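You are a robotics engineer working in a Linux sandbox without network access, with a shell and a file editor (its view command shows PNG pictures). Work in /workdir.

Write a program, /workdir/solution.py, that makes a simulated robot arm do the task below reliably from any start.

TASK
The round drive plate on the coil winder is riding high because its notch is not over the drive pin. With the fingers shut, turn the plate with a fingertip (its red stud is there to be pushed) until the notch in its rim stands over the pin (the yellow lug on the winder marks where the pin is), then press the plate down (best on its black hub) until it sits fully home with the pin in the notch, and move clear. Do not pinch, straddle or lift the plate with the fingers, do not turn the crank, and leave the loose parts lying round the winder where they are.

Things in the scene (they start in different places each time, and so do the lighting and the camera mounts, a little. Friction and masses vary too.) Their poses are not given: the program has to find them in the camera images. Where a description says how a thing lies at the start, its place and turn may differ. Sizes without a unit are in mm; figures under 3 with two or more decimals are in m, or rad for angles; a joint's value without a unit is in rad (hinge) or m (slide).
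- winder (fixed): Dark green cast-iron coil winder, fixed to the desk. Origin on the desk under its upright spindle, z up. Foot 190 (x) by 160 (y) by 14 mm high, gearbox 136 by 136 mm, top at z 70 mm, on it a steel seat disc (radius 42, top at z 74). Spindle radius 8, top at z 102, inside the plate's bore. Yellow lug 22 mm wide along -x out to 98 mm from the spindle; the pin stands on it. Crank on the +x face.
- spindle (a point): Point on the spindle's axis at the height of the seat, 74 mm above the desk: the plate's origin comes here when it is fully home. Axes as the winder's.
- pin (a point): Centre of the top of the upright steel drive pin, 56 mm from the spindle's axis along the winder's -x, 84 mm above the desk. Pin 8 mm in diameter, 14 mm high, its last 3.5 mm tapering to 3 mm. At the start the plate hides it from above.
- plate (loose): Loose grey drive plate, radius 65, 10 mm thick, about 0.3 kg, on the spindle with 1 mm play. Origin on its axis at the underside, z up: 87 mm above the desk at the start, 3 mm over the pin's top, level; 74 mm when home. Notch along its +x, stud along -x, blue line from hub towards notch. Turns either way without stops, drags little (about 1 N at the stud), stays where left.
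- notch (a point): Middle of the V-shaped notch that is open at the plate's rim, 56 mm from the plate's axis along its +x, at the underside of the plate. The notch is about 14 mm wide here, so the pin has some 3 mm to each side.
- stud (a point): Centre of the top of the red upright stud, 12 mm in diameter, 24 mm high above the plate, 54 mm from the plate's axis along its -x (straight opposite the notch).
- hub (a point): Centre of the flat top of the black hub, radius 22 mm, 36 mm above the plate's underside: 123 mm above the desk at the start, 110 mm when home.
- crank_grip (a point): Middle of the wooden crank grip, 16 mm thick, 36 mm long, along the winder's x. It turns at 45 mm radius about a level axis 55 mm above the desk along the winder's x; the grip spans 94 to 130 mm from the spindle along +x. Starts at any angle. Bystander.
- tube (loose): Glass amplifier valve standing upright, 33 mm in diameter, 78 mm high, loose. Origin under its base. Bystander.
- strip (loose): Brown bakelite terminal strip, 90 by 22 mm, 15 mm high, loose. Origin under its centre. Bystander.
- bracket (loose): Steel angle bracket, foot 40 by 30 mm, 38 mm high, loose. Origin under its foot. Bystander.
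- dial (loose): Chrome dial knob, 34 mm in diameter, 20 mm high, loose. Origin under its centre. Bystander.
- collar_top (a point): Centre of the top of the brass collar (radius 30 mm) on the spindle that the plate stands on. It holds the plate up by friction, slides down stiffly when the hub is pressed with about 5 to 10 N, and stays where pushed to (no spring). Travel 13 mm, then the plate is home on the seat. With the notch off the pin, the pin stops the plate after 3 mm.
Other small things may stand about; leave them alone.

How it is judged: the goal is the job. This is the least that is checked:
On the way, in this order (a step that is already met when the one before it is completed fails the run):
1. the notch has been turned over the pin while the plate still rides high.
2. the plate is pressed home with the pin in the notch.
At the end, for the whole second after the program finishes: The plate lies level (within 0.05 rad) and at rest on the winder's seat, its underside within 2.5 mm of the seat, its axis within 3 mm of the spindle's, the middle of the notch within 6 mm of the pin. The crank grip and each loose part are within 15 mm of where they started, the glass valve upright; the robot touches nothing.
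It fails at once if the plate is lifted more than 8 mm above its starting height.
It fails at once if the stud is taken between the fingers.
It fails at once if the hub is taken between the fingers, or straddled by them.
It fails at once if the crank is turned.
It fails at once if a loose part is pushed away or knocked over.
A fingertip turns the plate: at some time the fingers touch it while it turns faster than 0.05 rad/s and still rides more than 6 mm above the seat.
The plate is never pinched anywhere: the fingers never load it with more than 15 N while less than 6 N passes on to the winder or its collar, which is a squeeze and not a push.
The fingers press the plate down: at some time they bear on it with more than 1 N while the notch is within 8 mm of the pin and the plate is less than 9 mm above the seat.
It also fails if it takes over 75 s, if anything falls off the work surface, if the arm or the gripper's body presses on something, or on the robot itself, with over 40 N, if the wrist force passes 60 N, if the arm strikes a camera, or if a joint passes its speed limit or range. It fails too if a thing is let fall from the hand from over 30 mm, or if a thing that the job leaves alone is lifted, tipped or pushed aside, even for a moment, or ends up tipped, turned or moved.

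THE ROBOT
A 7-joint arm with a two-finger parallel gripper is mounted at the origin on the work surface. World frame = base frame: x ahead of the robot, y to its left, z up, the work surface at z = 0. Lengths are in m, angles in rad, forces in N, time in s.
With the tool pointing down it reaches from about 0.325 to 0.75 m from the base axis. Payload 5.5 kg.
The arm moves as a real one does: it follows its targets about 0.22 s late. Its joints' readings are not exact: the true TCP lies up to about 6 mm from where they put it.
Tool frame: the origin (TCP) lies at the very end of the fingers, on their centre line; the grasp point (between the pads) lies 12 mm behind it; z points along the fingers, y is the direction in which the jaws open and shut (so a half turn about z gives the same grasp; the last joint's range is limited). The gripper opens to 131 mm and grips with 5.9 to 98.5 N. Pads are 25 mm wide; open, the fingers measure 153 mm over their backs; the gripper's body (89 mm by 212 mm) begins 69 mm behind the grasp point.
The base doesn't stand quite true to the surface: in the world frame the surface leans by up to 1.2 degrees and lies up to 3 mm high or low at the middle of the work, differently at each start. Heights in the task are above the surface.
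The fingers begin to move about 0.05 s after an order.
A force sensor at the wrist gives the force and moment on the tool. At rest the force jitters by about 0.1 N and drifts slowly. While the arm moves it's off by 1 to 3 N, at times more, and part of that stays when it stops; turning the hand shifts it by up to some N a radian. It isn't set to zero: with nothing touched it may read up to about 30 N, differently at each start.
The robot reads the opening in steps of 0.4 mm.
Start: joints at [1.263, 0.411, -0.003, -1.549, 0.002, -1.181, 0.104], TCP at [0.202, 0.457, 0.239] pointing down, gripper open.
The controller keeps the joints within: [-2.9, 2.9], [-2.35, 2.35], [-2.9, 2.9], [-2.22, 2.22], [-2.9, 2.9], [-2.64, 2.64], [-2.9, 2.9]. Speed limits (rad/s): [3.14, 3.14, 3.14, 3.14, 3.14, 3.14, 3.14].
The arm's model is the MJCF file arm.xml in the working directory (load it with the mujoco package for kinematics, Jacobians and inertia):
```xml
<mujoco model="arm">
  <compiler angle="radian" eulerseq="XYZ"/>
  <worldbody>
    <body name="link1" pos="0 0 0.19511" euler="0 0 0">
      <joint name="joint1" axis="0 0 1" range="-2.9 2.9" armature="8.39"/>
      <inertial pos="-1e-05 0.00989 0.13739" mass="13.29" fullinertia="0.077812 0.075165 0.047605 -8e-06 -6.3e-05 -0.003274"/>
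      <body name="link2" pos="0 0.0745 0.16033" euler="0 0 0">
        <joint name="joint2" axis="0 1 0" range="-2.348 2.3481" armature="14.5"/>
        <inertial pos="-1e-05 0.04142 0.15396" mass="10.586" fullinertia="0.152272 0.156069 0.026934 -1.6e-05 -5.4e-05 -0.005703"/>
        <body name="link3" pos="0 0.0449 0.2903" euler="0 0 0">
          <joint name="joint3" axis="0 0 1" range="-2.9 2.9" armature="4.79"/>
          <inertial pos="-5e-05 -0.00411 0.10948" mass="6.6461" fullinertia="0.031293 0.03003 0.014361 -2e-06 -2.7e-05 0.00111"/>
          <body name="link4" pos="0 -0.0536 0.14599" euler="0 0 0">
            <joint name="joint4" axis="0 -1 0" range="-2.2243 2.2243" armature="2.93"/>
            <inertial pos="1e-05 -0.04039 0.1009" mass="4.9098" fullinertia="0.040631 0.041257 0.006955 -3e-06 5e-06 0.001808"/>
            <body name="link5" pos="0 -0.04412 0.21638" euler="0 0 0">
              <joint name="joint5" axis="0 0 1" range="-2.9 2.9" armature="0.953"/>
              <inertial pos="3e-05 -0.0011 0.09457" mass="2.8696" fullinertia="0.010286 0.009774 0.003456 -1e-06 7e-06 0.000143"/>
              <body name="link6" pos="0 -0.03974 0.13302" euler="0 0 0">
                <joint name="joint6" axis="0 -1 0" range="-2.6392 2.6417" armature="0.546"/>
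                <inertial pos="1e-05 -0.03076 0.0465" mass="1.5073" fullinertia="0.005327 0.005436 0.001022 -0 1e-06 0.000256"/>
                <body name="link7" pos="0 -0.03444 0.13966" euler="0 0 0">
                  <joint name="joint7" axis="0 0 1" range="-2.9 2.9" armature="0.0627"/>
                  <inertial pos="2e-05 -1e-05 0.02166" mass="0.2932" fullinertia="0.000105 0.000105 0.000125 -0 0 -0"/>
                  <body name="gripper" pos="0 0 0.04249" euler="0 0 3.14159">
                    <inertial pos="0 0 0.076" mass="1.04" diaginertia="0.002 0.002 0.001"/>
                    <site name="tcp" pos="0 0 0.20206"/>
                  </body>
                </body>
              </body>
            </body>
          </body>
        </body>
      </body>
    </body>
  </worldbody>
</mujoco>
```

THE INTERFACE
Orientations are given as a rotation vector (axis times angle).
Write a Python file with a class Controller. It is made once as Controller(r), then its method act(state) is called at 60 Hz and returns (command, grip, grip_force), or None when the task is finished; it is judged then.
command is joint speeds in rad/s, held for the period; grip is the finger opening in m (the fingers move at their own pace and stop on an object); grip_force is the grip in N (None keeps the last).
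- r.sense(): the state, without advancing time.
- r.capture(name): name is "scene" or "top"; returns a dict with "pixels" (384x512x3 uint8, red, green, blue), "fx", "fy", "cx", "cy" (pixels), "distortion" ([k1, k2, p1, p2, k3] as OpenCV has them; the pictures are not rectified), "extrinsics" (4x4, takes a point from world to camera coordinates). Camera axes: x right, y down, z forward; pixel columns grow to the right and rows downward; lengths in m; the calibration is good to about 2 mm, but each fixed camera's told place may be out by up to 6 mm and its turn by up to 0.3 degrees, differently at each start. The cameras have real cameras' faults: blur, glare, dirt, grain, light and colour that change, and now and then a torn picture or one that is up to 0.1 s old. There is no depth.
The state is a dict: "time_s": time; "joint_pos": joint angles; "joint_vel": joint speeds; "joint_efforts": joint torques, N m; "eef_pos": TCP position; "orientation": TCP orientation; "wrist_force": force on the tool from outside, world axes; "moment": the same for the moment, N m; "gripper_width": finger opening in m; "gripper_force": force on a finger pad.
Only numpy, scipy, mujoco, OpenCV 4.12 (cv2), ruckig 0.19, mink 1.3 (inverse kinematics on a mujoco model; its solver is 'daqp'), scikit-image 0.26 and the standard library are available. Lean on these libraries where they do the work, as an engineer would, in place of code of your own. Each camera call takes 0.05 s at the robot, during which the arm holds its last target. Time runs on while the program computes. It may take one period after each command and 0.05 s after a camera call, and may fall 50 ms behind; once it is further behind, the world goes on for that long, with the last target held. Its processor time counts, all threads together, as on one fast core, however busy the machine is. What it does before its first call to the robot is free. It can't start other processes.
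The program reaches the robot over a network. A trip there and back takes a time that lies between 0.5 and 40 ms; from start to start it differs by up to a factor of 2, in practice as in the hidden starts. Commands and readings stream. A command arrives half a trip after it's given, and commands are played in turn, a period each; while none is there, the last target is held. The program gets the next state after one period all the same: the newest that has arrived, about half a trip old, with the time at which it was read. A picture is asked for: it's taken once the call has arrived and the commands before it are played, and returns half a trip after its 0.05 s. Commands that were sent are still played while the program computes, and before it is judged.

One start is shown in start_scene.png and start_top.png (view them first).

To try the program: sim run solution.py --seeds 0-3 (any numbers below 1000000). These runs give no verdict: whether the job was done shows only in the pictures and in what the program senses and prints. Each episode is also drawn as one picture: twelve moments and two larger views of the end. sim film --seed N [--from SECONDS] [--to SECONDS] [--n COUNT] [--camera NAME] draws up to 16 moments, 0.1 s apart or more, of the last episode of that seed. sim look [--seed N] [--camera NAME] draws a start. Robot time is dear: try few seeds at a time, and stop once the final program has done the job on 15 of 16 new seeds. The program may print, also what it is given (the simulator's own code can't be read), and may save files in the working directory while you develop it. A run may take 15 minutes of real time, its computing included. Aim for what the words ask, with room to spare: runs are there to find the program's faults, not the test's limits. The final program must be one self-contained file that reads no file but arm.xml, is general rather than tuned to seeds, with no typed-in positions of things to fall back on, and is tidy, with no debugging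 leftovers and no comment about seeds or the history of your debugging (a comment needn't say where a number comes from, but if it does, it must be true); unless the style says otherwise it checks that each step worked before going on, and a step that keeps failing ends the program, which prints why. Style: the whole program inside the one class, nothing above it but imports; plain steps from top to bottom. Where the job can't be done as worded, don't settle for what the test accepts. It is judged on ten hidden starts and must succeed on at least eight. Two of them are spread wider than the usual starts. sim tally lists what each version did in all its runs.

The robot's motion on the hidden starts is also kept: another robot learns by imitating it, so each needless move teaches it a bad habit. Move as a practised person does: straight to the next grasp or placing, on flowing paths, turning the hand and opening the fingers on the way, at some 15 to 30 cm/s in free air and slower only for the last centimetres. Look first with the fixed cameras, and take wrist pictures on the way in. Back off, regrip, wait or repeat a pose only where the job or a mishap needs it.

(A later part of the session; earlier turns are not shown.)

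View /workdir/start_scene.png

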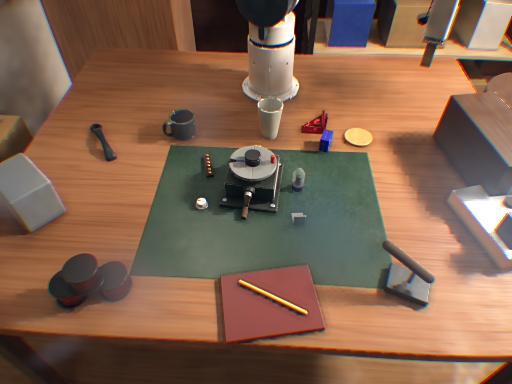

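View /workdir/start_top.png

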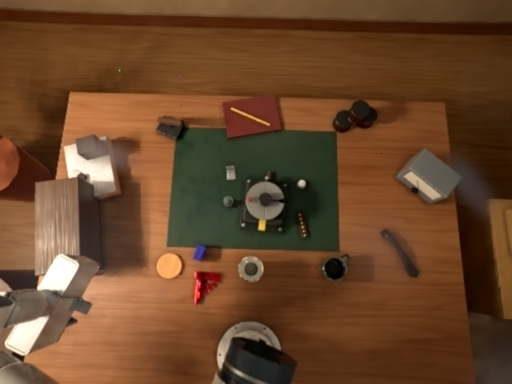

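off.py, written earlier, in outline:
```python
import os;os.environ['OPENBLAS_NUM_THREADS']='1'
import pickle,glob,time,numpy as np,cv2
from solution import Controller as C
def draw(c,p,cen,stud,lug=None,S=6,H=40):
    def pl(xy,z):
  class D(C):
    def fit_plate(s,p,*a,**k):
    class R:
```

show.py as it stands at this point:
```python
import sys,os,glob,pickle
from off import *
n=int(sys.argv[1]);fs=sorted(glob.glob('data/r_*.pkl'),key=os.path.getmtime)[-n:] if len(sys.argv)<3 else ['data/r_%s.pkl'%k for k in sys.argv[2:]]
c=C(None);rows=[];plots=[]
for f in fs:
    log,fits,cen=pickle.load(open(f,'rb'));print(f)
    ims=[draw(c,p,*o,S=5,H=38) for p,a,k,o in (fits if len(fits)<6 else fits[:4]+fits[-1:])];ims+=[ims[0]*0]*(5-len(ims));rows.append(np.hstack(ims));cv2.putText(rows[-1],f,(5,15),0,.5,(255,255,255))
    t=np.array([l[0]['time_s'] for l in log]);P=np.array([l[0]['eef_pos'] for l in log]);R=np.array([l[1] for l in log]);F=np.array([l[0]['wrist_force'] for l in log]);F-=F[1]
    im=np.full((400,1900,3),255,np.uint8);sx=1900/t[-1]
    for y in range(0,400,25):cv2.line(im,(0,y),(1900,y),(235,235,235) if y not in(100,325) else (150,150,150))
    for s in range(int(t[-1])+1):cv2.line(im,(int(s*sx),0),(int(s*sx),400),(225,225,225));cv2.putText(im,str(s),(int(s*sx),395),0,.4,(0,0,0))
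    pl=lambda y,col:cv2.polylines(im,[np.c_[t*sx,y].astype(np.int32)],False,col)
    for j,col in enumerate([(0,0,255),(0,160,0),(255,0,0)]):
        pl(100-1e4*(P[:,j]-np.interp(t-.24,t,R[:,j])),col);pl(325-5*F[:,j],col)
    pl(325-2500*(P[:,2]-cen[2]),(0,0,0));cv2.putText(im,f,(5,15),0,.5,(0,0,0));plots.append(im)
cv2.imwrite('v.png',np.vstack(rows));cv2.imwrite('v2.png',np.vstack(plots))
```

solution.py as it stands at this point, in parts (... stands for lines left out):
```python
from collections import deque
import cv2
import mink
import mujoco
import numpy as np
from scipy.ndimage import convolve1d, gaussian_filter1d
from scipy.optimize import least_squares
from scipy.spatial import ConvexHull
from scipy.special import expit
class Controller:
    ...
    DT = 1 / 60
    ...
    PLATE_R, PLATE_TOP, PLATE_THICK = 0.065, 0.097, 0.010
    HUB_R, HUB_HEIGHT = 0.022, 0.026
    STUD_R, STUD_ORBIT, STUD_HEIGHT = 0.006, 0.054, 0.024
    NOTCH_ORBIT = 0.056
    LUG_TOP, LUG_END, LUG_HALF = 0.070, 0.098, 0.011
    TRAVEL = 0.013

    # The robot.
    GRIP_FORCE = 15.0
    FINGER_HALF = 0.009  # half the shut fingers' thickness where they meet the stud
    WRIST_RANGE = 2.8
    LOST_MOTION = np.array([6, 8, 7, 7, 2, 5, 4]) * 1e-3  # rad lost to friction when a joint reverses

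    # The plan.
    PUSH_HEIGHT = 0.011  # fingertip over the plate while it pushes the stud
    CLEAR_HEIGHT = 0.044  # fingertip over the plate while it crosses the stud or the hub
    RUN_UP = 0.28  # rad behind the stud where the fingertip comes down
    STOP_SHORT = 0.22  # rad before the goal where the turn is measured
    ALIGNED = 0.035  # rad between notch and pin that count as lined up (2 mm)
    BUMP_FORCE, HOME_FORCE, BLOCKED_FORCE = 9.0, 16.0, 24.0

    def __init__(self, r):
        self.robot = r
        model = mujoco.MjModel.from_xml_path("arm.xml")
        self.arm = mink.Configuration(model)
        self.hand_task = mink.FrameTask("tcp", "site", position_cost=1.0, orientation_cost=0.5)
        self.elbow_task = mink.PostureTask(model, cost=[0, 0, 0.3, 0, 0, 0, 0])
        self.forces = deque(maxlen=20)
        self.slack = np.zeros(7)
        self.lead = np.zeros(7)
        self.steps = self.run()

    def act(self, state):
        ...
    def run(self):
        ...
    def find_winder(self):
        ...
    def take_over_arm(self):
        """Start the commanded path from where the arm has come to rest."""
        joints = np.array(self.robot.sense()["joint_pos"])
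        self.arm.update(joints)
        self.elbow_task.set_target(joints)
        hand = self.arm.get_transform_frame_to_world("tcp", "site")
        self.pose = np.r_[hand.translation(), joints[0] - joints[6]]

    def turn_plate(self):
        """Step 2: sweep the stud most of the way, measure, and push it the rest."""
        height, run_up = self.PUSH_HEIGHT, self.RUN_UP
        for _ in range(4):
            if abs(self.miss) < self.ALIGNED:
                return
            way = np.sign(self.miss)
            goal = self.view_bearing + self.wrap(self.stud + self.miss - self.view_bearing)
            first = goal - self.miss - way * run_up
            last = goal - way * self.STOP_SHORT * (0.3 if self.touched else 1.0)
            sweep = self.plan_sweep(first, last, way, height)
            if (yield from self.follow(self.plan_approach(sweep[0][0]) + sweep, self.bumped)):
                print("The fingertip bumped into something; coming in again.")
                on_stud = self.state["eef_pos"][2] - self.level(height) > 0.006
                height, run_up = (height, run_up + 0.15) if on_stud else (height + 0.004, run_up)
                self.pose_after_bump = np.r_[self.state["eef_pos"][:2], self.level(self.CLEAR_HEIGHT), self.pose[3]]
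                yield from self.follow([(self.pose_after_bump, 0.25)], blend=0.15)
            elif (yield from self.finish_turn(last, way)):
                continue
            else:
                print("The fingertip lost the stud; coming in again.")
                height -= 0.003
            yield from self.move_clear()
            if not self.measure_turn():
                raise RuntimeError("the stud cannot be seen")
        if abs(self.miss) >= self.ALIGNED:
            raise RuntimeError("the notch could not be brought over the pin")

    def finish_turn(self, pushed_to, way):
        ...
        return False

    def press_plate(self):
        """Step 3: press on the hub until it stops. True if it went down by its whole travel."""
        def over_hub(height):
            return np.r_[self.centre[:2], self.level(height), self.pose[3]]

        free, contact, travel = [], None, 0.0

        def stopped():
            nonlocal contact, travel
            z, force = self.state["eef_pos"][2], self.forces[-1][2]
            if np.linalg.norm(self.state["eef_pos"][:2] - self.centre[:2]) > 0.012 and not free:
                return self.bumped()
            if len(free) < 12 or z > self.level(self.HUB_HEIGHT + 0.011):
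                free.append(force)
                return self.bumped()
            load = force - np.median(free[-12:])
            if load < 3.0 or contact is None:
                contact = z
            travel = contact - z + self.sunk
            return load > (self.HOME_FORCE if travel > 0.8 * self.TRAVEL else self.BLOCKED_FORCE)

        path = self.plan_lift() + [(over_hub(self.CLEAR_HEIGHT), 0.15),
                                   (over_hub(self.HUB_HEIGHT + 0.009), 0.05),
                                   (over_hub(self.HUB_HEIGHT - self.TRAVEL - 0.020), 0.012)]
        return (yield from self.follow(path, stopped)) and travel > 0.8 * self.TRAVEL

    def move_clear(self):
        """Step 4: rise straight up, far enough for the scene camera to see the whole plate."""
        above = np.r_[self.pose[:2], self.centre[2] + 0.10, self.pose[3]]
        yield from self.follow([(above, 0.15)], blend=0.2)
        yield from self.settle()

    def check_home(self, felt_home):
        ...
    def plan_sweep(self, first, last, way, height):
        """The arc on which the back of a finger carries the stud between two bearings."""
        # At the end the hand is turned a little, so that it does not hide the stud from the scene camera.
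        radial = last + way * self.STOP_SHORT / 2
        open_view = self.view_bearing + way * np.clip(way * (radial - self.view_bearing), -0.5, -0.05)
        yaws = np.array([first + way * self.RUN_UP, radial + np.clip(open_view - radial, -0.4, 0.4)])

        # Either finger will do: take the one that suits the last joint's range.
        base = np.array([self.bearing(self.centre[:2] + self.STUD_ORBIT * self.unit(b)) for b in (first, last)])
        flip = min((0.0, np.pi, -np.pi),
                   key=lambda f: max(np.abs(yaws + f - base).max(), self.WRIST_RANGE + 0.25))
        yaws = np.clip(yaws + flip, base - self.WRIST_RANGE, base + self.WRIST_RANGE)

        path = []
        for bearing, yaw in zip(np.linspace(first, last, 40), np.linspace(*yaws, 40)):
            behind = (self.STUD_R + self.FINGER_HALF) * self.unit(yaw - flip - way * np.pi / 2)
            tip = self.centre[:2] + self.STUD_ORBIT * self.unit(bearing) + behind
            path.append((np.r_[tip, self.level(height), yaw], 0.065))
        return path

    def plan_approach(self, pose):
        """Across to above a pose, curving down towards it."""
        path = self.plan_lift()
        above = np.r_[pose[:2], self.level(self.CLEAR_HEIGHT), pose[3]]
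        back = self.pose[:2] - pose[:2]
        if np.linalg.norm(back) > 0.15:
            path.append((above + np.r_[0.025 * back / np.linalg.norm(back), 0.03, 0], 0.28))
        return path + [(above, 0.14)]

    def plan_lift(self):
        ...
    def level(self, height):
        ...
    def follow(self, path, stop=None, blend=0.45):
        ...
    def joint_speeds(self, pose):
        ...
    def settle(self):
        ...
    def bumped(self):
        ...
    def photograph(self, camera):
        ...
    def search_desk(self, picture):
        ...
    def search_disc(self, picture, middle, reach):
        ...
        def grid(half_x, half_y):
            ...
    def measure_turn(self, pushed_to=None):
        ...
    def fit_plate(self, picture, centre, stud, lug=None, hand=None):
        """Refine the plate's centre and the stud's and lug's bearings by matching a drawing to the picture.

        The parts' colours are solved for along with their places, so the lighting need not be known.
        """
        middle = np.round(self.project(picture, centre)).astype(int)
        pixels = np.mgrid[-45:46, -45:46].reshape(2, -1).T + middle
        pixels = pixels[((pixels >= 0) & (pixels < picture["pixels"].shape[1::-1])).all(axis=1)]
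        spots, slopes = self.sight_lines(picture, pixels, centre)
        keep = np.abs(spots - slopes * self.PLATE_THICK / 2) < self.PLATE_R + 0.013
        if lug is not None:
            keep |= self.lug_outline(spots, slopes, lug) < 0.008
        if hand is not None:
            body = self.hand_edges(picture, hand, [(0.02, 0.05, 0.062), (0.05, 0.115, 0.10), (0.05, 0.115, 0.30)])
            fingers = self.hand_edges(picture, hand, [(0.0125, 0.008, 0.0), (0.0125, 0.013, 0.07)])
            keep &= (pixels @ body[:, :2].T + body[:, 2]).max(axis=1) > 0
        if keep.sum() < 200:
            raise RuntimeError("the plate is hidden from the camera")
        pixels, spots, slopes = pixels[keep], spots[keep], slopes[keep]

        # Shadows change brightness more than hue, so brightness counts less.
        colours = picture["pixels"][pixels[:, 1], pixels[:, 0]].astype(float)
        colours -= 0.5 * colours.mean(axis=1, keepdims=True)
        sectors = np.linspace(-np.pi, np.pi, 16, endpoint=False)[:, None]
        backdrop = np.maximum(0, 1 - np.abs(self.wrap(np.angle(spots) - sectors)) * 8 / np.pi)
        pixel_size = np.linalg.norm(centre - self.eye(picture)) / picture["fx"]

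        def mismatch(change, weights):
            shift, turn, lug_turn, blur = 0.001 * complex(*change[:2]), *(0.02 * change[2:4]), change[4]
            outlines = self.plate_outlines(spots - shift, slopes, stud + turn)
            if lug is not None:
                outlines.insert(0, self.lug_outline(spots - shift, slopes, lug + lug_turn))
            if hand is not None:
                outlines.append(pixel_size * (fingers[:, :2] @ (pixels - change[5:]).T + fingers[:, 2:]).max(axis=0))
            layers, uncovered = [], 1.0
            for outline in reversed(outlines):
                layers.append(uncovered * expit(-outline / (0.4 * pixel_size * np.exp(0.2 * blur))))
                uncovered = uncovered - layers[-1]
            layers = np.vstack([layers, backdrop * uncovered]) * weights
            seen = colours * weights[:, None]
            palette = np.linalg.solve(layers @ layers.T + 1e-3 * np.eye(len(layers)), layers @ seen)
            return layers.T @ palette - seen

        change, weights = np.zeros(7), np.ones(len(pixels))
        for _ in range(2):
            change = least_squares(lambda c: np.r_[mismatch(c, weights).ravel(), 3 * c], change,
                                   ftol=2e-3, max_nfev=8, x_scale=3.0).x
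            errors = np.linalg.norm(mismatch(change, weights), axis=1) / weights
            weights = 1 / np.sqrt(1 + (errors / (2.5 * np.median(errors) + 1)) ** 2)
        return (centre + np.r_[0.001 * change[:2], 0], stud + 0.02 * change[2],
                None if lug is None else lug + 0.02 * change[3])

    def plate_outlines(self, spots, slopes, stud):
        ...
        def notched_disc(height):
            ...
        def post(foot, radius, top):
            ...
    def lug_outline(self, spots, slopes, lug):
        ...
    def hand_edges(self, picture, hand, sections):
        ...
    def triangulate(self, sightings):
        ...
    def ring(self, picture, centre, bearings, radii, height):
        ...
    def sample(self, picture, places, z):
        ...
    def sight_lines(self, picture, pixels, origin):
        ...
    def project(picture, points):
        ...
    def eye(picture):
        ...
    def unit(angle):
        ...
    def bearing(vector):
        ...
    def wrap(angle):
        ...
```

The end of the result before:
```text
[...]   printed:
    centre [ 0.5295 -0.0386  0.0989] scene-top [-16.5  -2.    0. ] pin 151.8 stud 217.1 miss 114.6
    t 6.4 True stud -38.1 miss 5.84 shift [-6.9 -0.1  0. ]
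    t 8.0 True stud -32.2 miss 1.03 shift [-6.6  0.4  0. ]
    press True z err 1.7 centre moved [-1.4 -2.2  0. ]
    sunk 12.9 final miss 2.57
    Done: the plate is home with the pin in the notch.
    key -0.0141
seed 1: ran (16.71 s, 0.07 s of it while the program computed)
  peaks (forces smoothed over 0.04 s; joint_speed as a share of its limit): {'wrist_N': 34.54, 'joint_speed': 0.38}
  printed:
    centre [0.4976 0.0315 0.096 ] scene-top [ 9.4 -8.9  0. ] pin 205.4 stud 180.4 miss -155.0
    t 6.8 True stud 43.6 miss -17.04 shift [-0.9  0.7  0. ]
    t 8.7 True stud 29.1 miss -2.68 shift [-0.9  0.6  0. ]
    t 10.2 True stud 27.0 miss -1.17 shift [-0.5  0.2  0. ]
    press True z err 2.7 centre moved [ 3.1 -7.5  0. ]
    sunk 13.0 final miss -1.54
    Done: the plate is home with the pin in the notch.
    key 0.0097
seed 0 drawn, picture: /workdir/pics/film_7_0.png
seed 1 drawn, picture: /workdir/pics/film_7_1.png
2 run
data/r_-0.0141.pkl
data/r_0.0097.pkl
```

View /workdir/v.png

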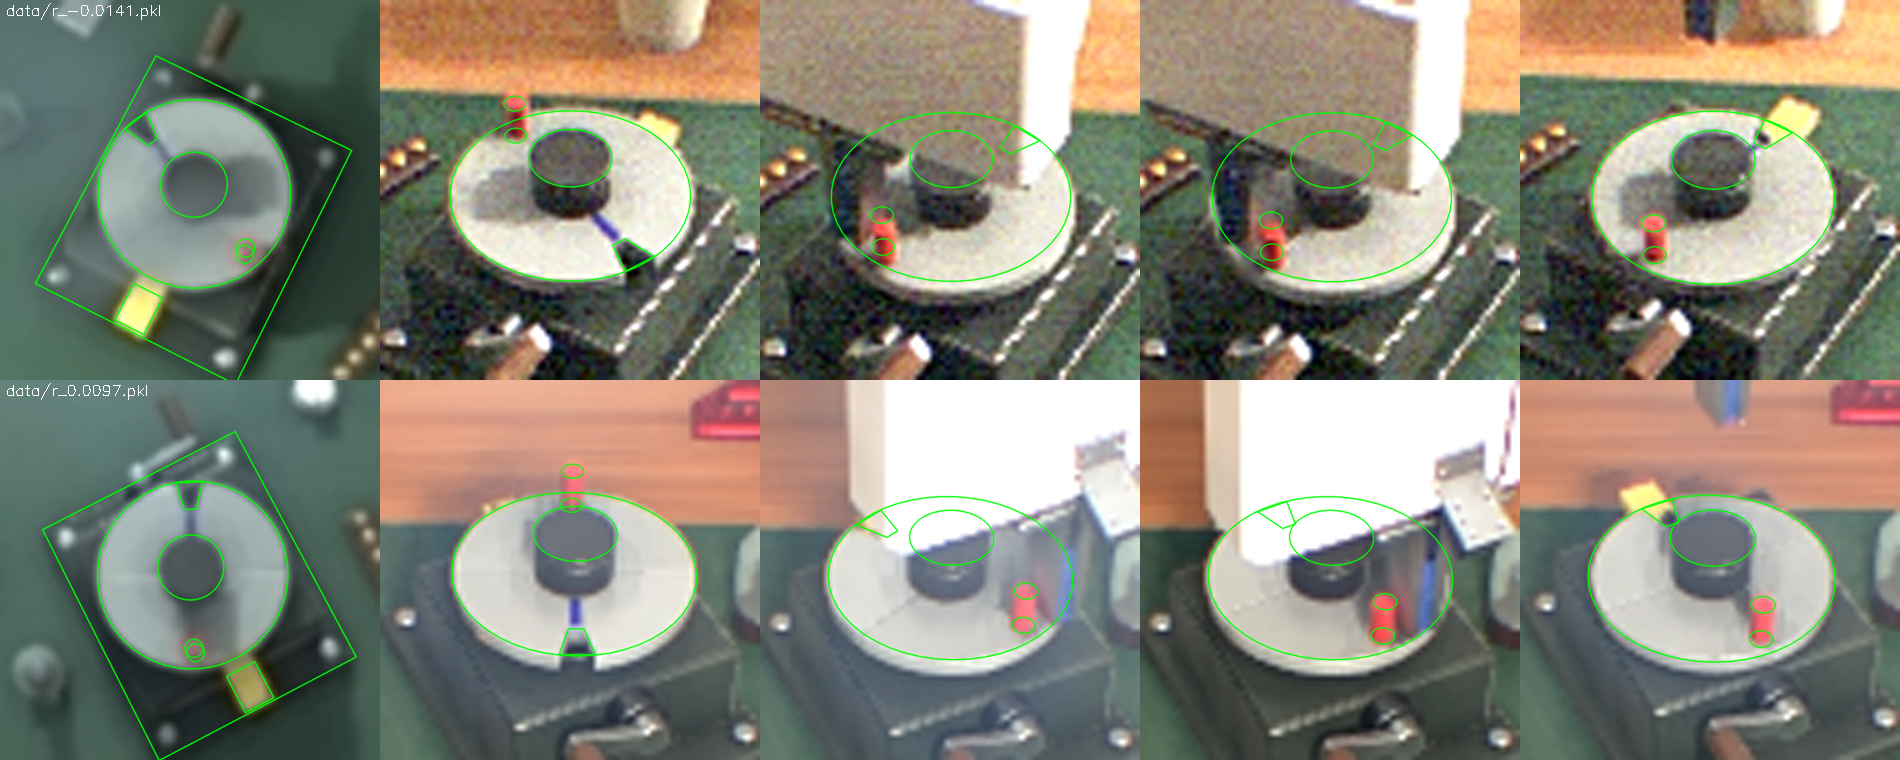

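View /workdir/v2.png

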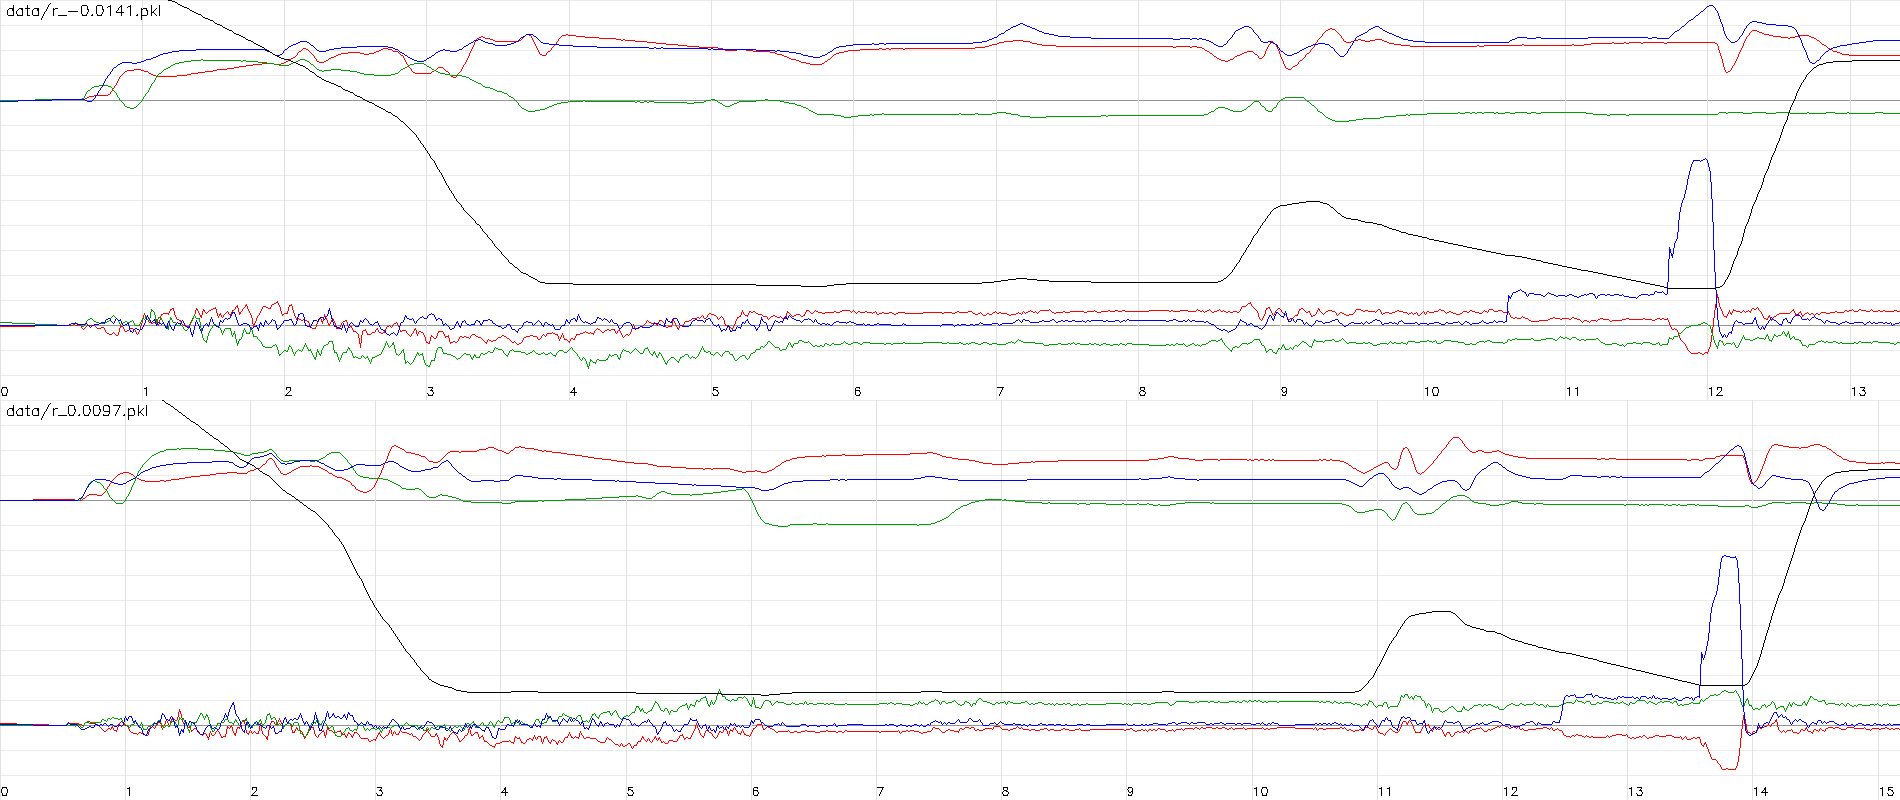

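```bash
cd /workdir; cat > jerr.py <<'E'
import sys,pickle,numpy as np,cv2
from scipy.signal import lfilter
np.set_printoptions(precision=4,suppress=True,linewidth=150)
ims=[]
for k in sys.argv[1:]:
    log,fits,cen=pickle.load(open('data/r_%s.pkl'%k,'rb'))
    for l in log[:3]:print(l[0]['time_s'],l[0]['joint_pos'],l[0]['joint_efforts'])
    log=log[1:-1]
    t=np.array([l[0]['time_s'] for l in log]);M=np.array([l[0]['joint_pos'] for l in log]);Q=np.array([l[3] for l in log]);U=Q[0]+np.cumsum([l[4] for l in log],0)/60-log[0][4]/60
    E=np.array([l[0]['joint_efforts'] for l in log])
    im=np.full((7*130,1900,3),255,np.uint8);sx=1900/t[-1];tt=np.arange(0,t[-1],.002)
    def mod(x):
        x0=x[0];x=np.interp(tt-.13,t,x)-x0;a=.002/.115;return np.interp(t,tt,lfilter([a],[1,a-1],x))+x0
    for j in range(7):
        y0=65+130*j;cv2.line(im,(0,y0),(1900,y0),(170,170,170))
        for g in(-1,1):cv2.line(im,(0,y0+g*25),(1900,y0+g*25),(230,230,230))
        pl=lambda y,col:cv2.polylines(im,[np.c_[t*sx,y0-y].astype(np.int32)],False,col)
        pl(5000*(M[:,j]-mod(Q[:,j])),(0,0,0));pl(5000*(M[:,j]-mod(U[:,j])),(0,0,255));pl(50*np.tanh(np.gradient(mod(Q[:,j]),t)*5),(0,200,0))
    ims.append(im)
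cv2.imwrite('v.png',np.vstack(ims))
E
python3 jerr.py -0.0141 0.0097
```

View /workdir/v.png

```text
0.0 [ 1.2626  0.4184 -0.0019 -1.5559  0.0028 -1.1811  0.1039] [ -0.234  -58.1181  -5.1971  21.6671  -1.8837  -0.1167   0.029 ]
0.4833 [ 1.2626  0.4182 -0.0021 -1.5558  0.0027 -1.181   0.1039] [ -0.2169 -58.1146  -5.2579  21.6453  -1.876   -0.1394   0.0002]
0.5 [ 1.2626  0.4182 -0.0021 -1.5558  0.0027 -1.181   0.1039] [ -0.2094 -58.0658  -5.1683  21.6649  -1.9083  -0.0945   0.0195]
0.0 [ 1.2628  0.4115 -0.0021 -1.5559  0.0028 -1.1811  0.1039] [ -1.0535 -83.2772  -5.1314  21.9952  -1.9159  -0.0158   0.0284]
0.5167 [ 1.2628  0.4114 -0.0021 -1.5559  0.0027 -1.1811  0.1039] [ -1.0359 -83.3059  -5.1738  21.9644  -1.9375  -0.0602  -0.0256]
0.5333 [ 1.2628  0.4114 -0.0021 -1.5558  0.0028 -1.1811  0.1039] [ -1.0132 -83.2985  -5.1485  21.956   -1.9461  -0.0408  -0.0222]
```

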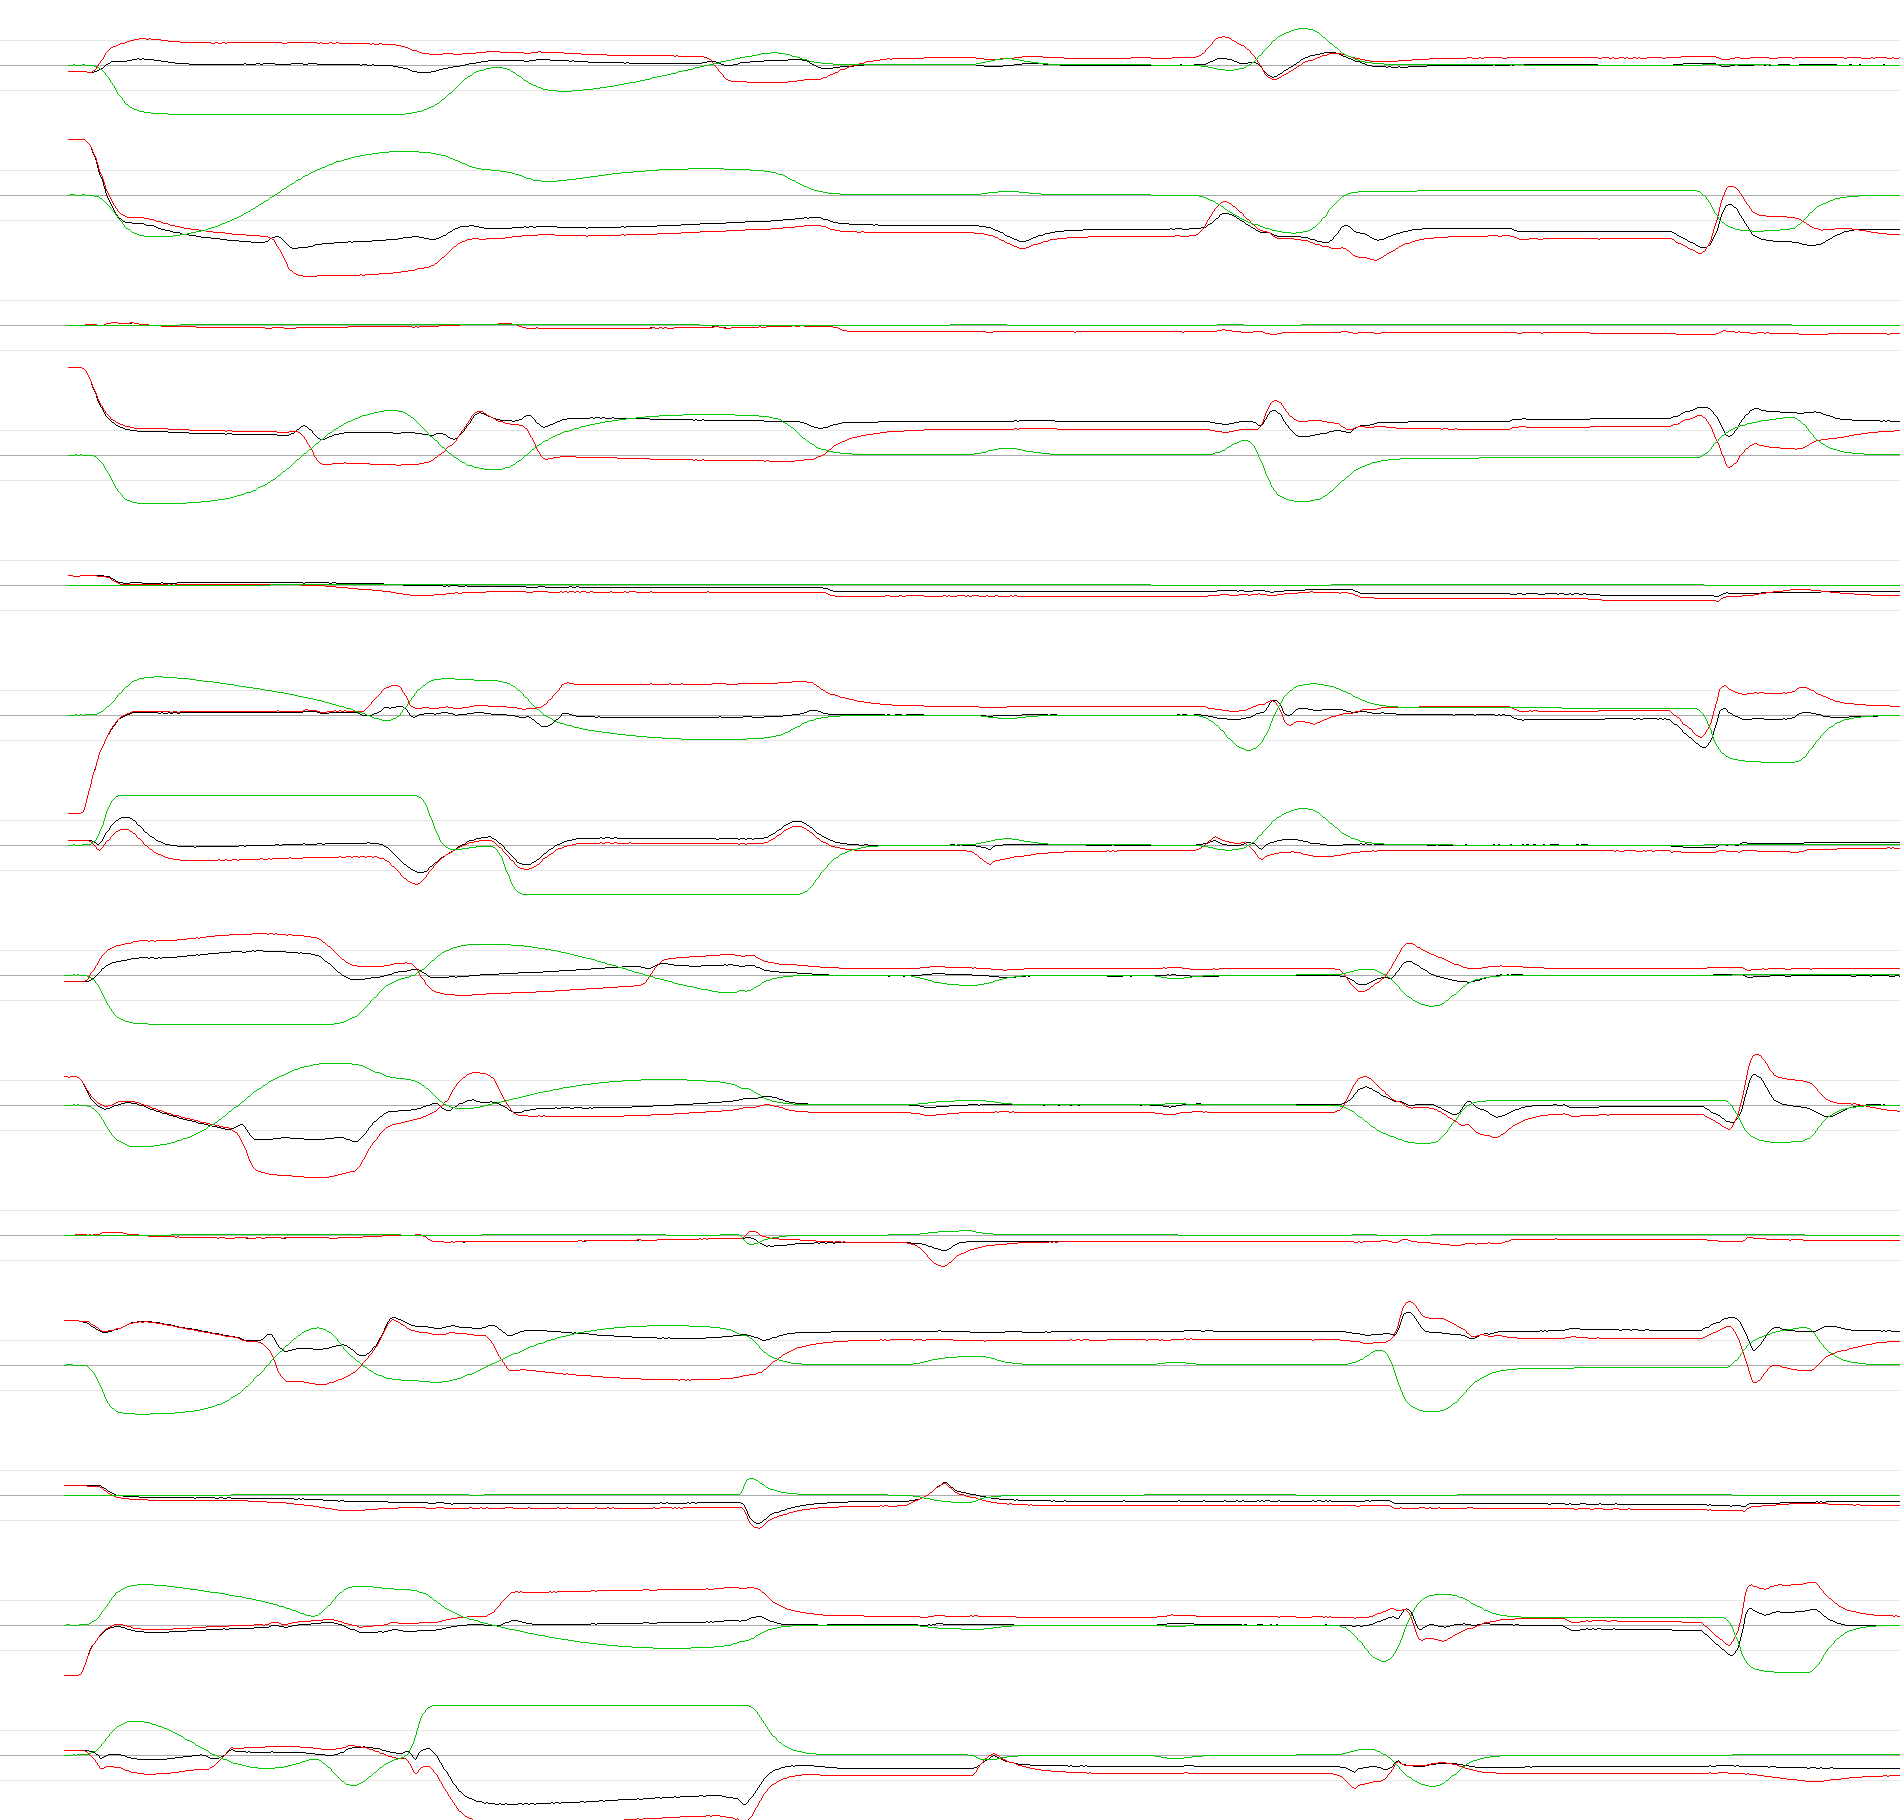

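```bash
cd /workdir; python3 - <<'E'
s=open('solution.py').read()
def rep(a,b):
    global s
    assert s.count(a)==1,a
    s=s.replace(a,b)
def block(a,b,new):
    global s
    i=s.index(a);j=s.index(b,i);s=s[:i]+new+s[j:]
rep("    GRIP_FORCE = 15.0\n","    START_JOINTS = np.array([1.263, 0.411, -0.003, -1.549, 0.002, -1.181, 0.104])\n    GRIP_FORCE = 15.0\n")
rep("WRIST_RANGE = 2.8","WRIST_RANGE = 2.75")
rep("RUN_UP = 0.28","RUN_UP = 0.34")
rep("    BUMP_FORCE, HOME_FORCE, BLOCKED_FORCE = 9.0, 16.0, 24.0\n","""    TOUCH_FORCE = 3.0
    BUMP_FORCE = 10.0
    SEAT_FORCE = 6.0  # on top of the force at which the collar slides
    BLOCKED_FORCE = 20.0
""")
rep("        self.hand_task = mink","        self.side_offset = self.arm.get_transform_frame_to_world(\"tcp\", \"site\").translation()[1]\n        self.hand_task = mink")
block('        """Start the commanded path','        self.arm.update(joints)','''        """Begin at the arm's own target: the start pose, from which the readings stray a little."""
        readings = np.array(self.state["joint_pos"])
        joints = np.clip(self.START_JOINTS, readings - 0.01, readings + 0.01)
''')
rep("self.pose_after_bump = np","above = np");rep("(self.pose_after_bump,","(above,")
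block("        free, contact, travel = []","    def move_clear",'''        unloaded, loads = deque(maxlen=20), []

        def touching():
            if np.linalg.norm(self.state["eef_pos"][:2] - self.centre[:2]) > 0.012:
                return self.bumped()
            unloaded.append(self.forces[-1][2])
            near = self.state["eef_pos"][2] < self.level(self.HUB_HEIGHT + 0.009)
            load = min(self.forces[-1][2], self.forces[-2][2]) - np.median(unloaded)
            return load > (self.TOUCH_FORCE if near else self.BUMP_FORCE)

        def far_enough():
            return contact - self.state["eef_pos"][2] > left - 0.002

        def stopped():
            loads.append(self.forces[-1][2] - np.median(unloaded))
            return loads[-1] > self.BLOCKED_FORCE or (far_enough() and loads[-1] > np.median(loads) + self.SEAT_FORCE)

        left = self.TRAVEL - self.sunk
        deepest = over_hub(self.HUB_HEIGHT - left - 0.018)
        path = self.plan_lift() + [(over_hub(self.CLEAR_HEIGHT), 0.15),
                                   (over_hub(self.HUB_HEIGHT + 0.011), 0.05), (deepest, 0.016)]
        if not (yield from self.follow(path, touching)):
            raise RuntimeError("the fingertip did not meet the hub")
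        contact = self.state["eef_pos"][2]
        nearly_home = np.r_[self.pose[:2], min(self.pose[2], contact - left + 0.001), self.pose[3]]
        path = [(nearly_home, 0.012), (deepest, 0.004)]
        return (yield from self.follow(path, stopped, blend=0.1)) and far_enough()

''')
block("        yaws = np.array([first +","        path = []\n",'''        bearings = np.linspace(first, last, 40)
        yaws = np.linspace(first, radial + np.clip(open_view - radial, -0.4, 0.4), 40)

        # Either finger will do: take the one that suits the last joint's range.
        x, y = (self.centre[:2] + self.STUD_ORBIT * self.unit(bearings)).T
        base = np.arctan2(y, x) - np.arcsin(self.side_offset / np.hypot(x, y))
        flip = min((0.0, np.pi, -np.pi), key=lambda f: max(np.abs(yaws + f - base).max(), self.WRIST_RANGE + 0.65))
        yaws = np.clip(yaws + flip, base - self.WRIST_RANGE, base + self.WRIST_RANGE)

''')
rep("zip(np.linspace(first, last, 40), np.linspace(*yaws, 40))","zip(bearings, yaws)")
block("        change, weights = np.zeros(7)","            errors = np",'''        # With the hand in the way, the centre is held to about the plate's play on the spindle.
        hold = np.r_[[3.0 if hand is None else 60.0] * 2, [3.0] * 5]
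        change, weights = np.zeros(7), np.ones(len(pixels))
        for _ in range(2):
            change = least_squares(lambda c: np.r_[mismatch(c, weights).ravel(), hold * c], change,
                                   ftol=2e-3, max_nfev=8, x_scale=3.0).x
''')
rep("< 0.0008:","< 0.001:")
open('solution.py','w').write(s)
E
cat > refit.py <<'E'
import sys
from off import *
c=C(None);ims=[]
for f in sorted(glob.glob('data/r_*.pkl'),key=os.path.getmtime):
    log,fits,cen=pickle.load(open(f,'rb'));O=[]
    for p,a,k,o in fits:
        p['pixels']=p['pixels'].astype(np.float32);O.append(c.fit_plate(p,*a,**k))
    s=f[7:-4]+' goal %.1f final %.1f top-scene %.1f|'%tuple(np.degrees(c.wrap(np.array([O[0][2]+np.pi,O[-1][1],O[0][1]-O[1][1]]))))
    for (p,a,k,o),n in zip(fits,O):
        if 'hand' in k:
            s+=' %.1f %s'%(np.degrees(c.wrap(n[1])),((n[0]-O[1][0])[:2]*1e3).round(1))
            im=draw(c,p,*n);u,v=np.round(c.project(p,n[0])).astype(int)
            e=c.hand_edges(p,k['hand'],[(0.02, 0.05, 0.062), (0.05, 0.115, 0.10), (0.05, 0.115, 0.30)])
            g=(np.mgrid[:480,:480][::-1].transpose(1,2,0)+.5)/6-.5+[u-40,v-40];m=(g@e[:,:2].T+e[:,2]).max(-1);im[abs(m)<.15]=(0,0,255);ims.append(im)
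    print(s)
ims=ims[-8:];ims+=[ims[0]*0]*(8-len(ims));cv2.imwrite('v.png',np.vstack([np.hstack(ims[:4]),np.hstack(ims[4:])]))
E
python3 refit.py
```

View /workdir/v.png

```text
-0.0141 goal -28.2 final -30.8 top-scene -1.0| -40.1 [-1.4  0.6] -33.5 [-1.7  0.8]
0.0097 goal 25.4 final 27.0 top-scene -0.1| 43.9 [-0.6  0.4] 29.3 [-0.6  0.4] 27.0 [-0.4  0.1]
```

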